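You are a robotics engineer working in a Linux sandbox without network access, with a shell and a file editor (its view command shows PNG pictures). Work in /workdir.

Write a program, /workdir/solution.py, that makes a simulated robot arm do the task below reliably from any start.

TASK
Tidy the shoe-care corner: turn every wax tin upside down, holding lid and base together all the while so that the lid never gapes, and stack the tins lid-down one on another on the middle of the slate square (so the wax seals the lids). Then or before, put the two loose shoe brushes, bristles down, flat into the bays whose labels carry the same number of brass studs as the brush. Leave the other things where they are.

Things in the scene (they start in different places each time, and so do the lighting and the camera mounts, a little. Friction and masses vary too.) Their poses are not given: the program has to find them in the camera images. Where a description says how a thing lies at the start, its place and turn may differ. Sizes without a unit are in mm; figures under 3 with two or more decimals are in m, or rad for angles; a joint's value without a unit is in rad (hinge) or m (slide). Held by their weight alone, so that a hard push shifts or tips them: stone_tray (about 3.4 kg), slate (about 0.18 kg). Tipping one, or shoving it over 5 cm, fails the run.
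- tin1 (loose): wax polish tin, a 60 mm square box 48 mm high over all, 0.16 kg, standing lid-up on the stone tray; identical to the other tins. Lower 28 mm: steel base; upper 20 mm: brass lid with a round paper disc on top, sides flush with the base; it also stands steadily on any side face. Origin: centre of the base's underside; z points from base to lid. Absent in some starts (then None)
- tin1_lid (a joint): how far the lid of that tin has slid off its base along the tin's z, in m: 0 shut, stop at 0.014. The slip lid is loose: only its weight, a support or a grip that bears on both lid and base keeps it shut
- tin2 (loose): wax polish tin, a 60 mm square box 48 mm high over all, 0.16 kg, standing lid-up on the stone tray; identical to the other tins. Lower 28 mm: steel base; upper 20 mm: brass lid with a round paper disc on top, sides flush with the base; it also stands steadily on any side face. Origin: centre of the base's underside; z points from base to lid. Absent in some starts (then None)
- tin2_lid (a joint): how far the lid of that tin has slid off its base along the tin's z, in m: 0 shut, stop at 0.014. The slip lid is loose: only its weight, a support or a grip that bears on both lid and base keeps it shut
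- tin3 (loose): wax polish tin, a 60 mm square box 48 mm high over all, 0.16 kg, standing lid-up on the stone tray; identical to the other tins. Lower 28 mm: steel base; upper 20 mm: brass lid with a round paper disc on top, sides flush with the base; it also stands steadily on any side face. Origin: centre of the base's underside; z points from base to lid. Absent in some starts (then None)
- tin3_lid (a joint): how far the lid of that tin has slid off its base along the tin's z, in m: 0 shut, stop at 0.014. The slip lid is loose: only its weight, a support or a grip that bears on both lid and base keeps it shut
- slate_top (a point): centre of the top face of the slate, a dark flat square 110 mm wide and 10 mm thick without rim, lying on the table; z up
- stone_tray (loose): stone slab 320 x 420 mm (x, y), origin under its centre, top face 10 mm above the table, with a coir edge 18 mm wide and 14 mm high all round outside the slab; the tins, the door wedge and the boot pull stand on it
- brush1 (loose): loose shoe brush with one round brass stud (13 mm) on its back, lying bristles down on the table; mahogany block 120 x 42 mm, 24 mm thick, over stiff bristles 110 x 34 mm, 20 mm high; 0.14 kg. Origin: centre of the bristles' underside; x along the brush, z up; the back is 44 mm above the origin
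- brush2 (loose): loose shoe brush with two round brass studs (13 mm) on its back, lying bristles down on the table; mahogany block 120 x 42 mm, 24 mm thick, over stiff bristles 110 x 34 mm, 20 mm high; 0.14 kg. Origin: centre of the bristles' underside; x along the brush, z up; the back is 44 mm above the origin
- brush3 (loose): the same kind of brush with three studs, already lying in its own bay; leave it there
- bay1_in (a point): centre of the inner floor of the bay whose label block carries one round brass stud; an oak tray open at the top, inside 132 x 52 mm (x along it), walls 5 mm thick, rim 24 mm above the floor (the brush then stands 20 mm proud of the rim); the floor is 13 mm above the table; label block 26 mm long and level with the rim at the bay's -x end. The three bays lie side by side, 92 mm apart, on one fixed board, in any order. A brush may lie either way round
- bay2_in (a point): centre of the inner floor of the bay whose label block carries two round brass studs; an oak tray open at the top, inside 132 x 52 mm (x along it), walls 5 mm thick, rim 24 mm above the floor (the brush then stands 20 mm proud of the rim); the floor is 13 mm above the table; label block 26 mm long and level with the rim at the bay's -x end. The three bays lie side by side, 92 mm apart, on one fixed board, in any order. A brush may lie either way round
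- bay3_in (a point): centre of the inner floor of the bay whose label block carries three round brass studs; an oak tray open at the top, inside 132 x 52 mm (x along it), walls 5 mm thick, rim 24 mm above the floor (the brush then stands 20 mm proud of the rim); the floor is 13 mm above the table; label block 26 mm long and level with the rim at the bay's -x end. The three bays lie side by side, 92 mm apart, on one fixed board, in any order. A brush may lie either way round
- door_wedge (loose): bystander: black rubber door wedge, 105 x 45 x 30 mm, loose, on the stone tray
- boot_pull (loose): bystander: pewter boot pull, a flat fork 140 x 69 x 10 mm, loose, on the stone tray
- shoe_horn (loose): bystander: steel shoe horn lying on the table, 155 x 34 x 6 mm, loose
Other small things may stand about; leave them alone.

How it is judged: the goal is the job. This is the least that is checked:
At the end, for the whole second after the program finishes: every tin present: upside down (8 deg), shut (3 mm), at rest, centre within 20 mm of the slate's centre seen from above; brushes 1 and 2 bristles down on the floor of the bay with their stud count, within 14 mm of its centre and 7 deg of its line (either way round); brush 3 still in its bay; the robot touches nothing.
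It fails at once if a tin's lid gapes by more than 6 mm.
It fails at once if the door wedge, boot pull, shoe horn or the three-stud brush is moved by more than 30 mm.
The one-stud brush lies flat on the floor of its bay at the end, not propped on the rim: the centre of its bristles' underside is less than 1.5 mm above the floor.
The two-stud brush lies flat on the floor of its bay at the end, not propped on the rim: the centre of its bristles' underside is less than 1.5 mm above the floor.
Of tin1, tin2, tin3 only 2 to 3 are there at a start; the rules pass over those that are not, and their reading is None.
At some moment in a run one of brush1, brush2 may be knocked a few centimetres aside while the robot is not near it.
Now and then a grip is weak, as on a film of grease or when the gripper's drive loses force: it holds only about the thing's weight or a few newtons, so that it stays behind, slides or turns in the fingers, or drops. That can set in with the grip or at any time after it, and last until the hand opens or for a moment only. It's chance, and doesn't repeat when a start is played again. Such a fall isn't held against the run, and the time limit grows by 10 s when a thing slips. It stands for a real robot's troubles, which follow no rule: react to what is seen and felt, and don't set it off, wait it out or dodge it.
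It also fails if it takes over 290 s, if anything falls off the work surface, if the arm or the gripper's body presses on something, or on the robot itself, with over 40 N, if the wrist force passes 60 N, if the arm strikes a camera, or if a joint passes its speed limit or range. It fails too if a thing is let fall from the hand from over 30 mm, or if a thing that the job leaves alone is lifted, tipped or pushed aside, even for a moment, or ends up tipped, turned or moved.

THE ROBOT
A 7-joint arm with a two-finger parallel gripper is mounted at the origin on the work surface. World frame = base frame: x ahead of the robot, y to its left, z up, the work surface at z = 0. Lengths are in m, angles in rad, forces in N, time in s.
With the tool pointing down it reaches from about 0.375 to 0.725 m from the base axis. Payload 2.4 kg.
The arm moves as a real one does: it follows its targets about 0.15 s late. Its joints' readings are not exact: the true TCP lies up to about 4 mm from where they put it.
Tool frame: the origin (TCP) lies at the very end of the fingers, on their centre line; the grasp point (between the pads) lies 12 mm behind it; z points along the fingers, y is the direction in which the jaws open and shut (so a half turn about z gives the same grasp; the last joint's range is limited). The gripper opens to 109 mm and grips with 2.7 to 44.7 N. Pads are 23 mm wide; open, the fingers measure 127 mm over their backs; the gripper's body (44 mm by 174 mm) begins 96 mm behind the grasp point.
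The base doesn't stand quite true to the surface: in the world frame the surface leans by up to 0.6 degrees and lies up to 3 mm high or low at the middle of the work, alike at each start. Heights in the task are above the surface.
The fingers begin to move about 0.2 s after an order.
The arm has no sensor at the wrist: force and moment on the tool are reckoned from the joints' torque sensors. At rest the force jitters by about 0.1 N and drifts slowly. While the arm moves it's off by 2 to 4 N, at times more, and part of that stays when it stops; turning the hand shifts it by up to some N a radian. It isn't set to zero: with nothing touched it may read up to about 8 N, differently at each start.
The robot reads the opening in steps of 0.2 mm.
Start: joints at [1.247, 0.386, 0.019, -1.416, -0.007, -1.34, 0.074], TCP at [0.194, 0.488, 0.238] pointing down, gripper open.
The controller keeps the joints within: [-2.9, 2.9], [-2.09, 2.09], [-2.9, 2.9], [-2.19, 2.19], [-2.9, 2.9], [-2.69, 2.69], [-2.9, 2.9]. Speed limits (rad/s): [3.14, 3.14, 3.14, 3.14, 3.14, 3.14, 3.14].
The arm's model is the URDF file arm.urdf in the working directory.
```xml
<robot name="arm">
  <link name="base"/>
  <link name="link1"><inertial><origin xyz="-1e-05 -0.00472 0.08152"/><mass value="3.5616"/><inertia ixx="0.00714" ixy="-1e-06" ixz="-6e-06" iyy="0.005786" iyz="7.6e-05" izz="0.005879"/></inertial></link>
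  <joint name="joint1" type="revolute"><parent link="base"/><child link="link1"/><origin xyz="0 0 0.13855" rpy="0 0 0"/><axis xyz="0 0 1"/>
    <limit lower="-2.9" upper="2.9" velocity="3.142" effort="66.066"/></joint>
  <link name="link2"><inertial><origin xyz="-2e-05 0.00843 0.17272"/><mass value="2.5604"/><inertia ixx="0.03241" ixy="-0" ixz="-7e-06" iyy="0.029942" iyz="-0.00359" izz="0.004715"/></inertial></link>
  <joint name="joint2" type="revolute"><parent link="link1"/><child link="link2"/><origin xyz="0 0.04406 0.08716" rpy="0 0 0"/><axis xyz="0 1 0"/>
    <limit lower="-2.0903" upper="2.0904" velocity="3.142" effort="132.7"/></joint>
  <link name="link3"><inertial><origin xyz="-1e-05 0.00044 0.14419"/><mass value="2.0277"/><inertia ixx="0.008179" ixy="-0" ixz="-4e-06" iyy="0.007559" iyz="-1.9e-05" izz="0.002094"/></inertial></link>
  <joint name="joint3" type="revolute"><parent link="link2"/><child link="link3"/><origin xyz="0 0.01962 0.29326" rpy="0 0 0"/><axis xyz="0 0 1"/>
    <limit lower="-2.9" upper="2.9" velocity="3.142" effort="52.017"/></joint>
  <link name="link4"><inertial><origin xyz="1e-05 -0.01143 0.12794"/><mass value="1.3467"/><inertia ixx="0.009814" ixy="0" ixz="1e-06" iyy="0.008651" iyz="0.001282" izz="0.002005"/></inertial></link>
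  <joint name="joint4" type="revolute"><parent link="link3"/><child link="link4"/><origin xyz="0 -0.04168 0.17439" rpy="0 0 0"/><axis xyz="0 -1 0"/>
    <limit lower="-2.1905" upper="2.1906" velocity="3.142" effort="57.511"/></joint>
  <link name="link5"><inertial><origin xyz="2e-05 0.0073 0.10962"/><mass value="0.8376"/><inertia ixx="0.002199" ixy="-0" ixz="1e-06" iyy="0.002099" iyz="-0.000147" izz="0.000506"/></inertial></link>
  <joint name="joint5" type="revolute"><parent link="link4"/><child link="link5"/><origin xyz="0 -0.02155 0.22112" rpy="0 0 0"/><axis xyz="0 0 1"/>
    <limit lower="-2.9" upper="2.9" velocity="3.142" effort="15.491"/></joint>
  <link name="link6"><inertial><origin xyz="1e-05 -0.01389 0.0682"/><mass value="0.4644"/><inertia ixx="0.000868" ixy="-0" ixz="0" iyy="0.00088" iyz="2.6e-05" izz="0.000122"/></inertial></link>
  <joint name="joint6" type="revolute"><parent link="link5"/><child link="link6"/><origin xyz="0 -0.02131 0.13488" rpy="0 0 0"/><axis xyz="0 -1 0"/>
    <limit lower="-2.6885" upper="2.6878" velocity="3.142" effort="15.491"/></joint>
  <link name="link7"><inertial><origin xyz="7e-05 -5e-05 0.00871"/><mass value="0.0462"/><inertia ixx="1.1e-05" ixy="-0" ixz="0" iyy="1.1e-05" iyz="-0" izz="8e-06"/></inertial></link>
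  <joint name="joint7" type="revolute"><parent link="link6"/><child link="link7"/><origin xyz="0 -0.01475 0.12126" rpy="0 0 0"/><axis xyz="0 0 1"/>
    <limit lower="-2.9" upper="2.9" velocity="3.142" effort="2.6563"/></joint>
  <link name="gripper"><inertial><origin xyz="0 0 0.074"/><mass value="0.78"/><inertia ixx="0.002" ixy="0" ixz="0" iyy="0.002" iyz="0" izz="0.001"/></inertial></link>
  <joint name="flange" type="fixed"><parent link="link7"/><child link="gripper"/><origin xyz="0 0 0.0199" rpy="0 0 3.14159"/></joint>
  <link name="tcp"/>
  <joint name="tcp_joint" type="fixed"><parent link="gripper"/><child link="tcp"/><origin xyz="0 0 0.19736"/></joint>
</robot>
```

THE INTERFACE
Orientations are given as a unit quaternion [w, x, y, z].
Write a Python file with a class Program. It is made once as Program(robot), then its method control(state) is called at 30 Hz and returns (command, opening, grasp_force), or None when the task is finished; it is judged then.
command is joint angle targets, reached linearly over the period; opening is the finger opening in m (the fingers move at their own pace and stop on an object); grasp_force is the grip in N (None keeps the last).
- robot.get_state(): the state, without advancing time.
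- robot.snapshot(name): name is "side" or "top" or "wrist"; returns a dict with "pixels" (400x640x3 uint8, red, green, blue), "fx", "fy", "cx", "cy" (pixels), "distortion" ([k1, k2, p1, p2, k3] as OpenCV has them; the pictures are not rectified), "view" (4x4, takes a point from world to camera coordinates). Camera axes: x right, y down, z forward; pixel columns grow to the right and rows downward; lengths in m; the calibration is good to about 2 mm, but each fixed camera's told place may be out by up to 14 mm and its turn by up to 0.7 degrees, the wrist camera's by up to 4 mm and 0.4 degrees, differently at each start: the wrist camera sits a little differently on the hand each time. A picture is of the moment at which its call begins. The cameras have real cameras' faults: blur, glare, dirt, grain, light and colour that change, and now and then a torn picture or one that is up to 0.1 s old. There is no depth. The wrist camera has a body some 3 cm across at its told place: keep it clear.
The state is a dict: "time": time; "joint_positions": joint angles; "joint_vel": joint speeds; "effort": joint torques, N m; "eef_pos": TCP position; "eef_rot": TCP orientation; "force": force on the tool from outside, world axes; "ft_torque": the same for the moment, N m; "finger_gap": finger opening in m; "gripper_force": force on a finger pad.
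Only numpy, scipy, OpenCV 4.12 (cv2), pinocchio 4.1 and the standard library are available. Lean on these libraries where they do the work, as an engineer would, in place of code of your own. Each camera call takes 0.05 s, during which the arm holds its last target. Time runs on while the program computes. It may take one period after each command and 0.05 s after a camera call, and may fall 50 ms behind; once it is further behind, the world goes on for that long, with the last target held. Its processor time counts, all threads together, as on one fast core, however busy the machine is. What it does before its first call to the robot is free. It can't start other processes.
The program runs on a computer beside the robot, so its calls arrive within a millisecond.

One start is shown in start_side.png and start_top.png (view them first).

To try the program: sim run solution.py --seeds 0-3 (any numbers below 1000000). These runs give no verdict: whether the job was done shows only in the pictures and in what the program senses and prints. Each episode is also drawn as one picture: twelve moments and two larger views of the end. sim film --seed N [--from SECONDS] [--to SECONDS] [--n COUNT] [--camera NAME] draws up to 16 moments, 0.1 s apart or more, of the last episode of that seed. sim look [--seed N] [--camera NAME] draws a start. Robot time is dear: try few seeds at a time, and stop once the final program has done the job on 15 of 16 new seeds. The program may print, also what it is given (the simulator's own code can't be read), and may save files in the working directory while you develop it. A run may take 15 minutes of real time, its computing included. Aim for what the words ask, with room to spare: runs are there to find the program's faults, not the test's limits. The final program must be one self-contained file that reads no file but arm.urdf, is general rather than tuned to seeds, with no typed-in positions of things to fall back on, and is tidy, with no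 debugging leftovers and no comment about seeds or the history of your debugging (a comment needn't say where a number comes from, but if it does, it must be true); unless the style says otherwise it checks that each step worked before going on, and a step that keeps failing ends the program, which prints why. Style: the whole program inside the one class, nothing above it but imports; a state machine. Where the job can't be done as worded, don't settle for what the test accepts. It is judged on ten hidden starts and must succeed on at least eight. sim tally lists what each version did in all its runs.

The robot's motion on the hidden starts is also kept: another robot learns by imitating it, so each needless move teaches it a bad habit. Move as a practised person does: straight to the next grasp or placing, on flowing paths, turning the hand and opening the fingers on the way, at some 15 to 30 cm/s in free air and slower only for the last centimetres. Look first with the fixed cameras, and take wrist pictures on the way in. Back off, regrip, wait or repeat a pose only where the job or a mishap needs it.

```bash
cd /workdir; ls -la; sim --help; nproc; python3 -c "import sys;print(sys.version)"; pip list 2>/dev/null
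```

View /workdir/start_side.png

View /workdir/start_top.png

```text
total 632
drwxr-xr-x  3 agent agent   4096 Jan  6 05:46 .
drwxr-xr-x 23 root  root    4096 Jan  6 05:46 ..
-rw-r--r--  1 agent agent   3473 Jan  1  1970 arm.urdf
drwxr-xr-x  2 agent agent   4096 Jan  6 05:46 pics
-rw-r--r--  1 agent agent 338971 Jan  1  1970 start_side.png
-rw-r--r--  1 agent agent 289602 Jan  1  1970 start_top.png
usage: sim [-h] {run,look,film,tally} ...

positional arguments:
  {run,look,film,tally}

options:
  -h, --help            show this help message and exit
4
3.13.15 (main, Aug  5 2026, 12:25:43) [GCC 15.3.0]
```

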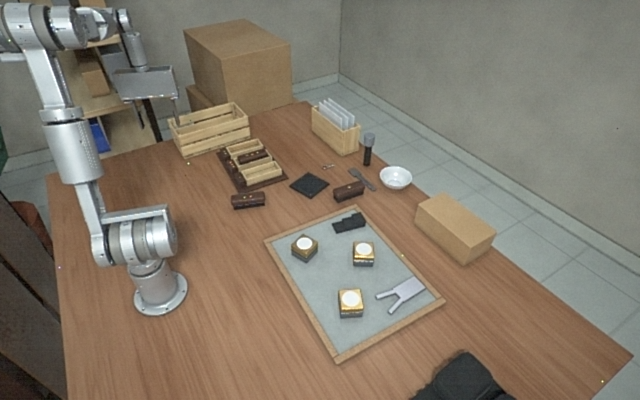

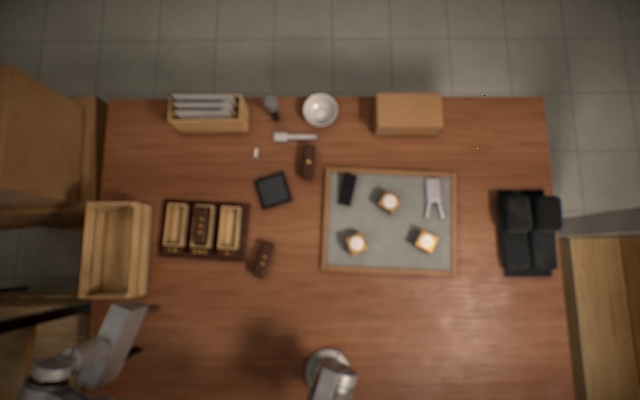

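```bash
cd /workdir; for c in run look film tally; do sim $c --help; done; ls pics; sim tally; python3 -c "import numpy,scipy,cv2,pinocchio;print(numpy.__version__,scipy.__version__,cv2.__version__,pinocchio.__version__)"; python3 -c "import matplotlib"; sim look --seed 1 --camera wrist
```

```text
usage: sim run [-h] [--seeds SEEDS] [--film] program

positional arguments:
  program

options:
  -h, --help     show this help message and exit
  --seeds SEEDS
  --film
usage: sim look [-h] [--seed SEED] [--camera CAMERA]

options:
  -h, --help       show this help message and exit
  --seed SEED
  --camera CAMERA
usage: sim film [-h] [--seed SEED] [--from START] [--to STOP] [--n N]
                [--camera CAMERA]

options:
  -h, --help       show this help message and exit
  --seed SEED
  --from START
  --to STOP
  --n N
  --camera CAMERA
usage: sim tally [-h] [program]

positional arguments:
  program

options:
  -h, --help  show this help message and exit
no runs yet
2.3.5 1.16.1 4.12.0 4.1.0
picture: /workdir/pics/look_1.png
Traceback (most recent call last):
  File "<string>", line 1, in <module>
    import matplotlib
ModuleNotFoundError: No module named 'matplotlib'
```

```bash
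cd /workdir; cat > grab.py <<'E'
import numpy as np, pickle, time, os
class Program:
    def __init__(s, robot):
        s.r=robot
    def control(s, st):
        d={'state':st}
        for n in ('top','side','wrist'):
            d[n]=[s.r.snapshot(n) for i in range(3)]
        os.makedirs('data',exist_ok=True)
        k=len(os.listdir('data'))
        pickle.dump(d,open('data/g%d_%d.pkl'%(k,int(abs(d['top'][0]['view'][0,3])*1e6)),'wb'))
        np.set_printoptions(precision=4,suppress=True)
        print(st)
        for n in ('top','side','wrist'):
            print(n,{k:v for k,v in d[n][0].items() if k!='pixels'}); print(np.linalg.inv(d[n][0]['view']))
        return None
E
sim run grab.py --seeds 0; ls data pics
```

View /workdir/pics/look_1.png

```text
seed 0: ran (1.75 s)
  peaks (forces smoothed over 0.04 s; joint_speed as a share of its limit): {'wrist_N': 0.02, 'joint_speed': 0.0}
  printed:
    {'time': 0.0, 'joint_positions': array([ 1.2447,  0.3857,  0.022 , -1.4193, -0.0047, -1.3378,  0.0754]), 'joint_vel': array([-0.001 , -0.0008, -0.0012,  0.0002,  0.0011,  0.0025,  0.0004]), 'effort': array([  0.7218, -26.351 ,  -0.6571,   8.7295,   0.0037,  -0.8817,
            -0.1294]), 'eef_pos': array([0.193 , 0.4877, 0.2372]), 'eef_rot': array([-0.0011,  0.8279,  0.5608, -0.0016]), 'force': array([ 1.9781,  2.4171, -3.9604]), 'ft_torque': array([ 0.3011, -0.4934, -0.1525]), 'gripper_force': 0.0, 'finger_gap': 0.108889}
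    top {'fx': 360.09444444444443, 'fy': 359.6388888888889, 'cx': 323.3777777777778, 'cy': 199.73888888888888, 'distortion': array([-0.0562,  0.0644,  0.0006,  0.0008, -0.0208]), 'view': array([[-0.013 , -0.9999,  0.0029,  0.017 ],
           [-0.9883,  0.0124, -0.1521,  0.5573],
           [ 0.1521, -0.0048, -0.9884,  1.1549],
           [ 0.    ,  0.    ,  0.    ,  1.    ]])}
    [[-0.013  -0.9883  0.1521  0.3754]
     [-0.9999  0.0124 -0.0048  0.0157]
     [ 0.0029 -0.1521 -0.9884  1.2262]
     [ 0.      0.      0.      1.    ]]
    side {'fx': 365.2888888888889, 'fy': 365.2888888888889, 'cx': 319.5, 'cy': 199.5, 'distortion': array([-0.05,  0.06,  0.  ,  0.  ,  0.  ]), 'view': array([[ 0.8403, -0.5421,  0.0041, -0.4543],
           [-0.3618, -0.5664, -0.7405,  0.2424],
           [ 0.4038,  0.6208, -0.672 ,  1.0043],
           [ 0.    ,  0.    ,  0.    ,  1.    ]])}
    [[ 0.8403 -0.3618  0.4038  0.0639]
     [-0.5421 -0.5664  0.6208 -0.7324]
     [ 0.0041 -0.7405 -0.672   0.8562]
     [ 0.      0.      0.      1.    ]]
    wrist {'fx': 605.4, 'fy': 605.4, 'cx': 328.0, 'cy': 205.0, 'distortion': array([0.0334, 0.    , 0.    , 0.    , 0.    ]), 'view': array([[ 0.9287, -0.3708, -0.0022, -0.0153],
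           [-0.3546, -0.8899,  0.2868,  0.465 ],
           [-0.1083, -0.2656, -0.958 ,  0.5707],
           [ 0.    ,  0.    ,  0.    ,  1.    ]])}
    [[ 0.9287 -0.3546 -0.1083  0.2409]
     [-0.3708 -0.8899 -0.2656  0.5597]
     [-0.0022  0.2868 -0.958   0.4134]
     [ 0.      0.      0.      1.    ]]
1 run
data:
g0_17018.pkl

pics:
look_1.png
```

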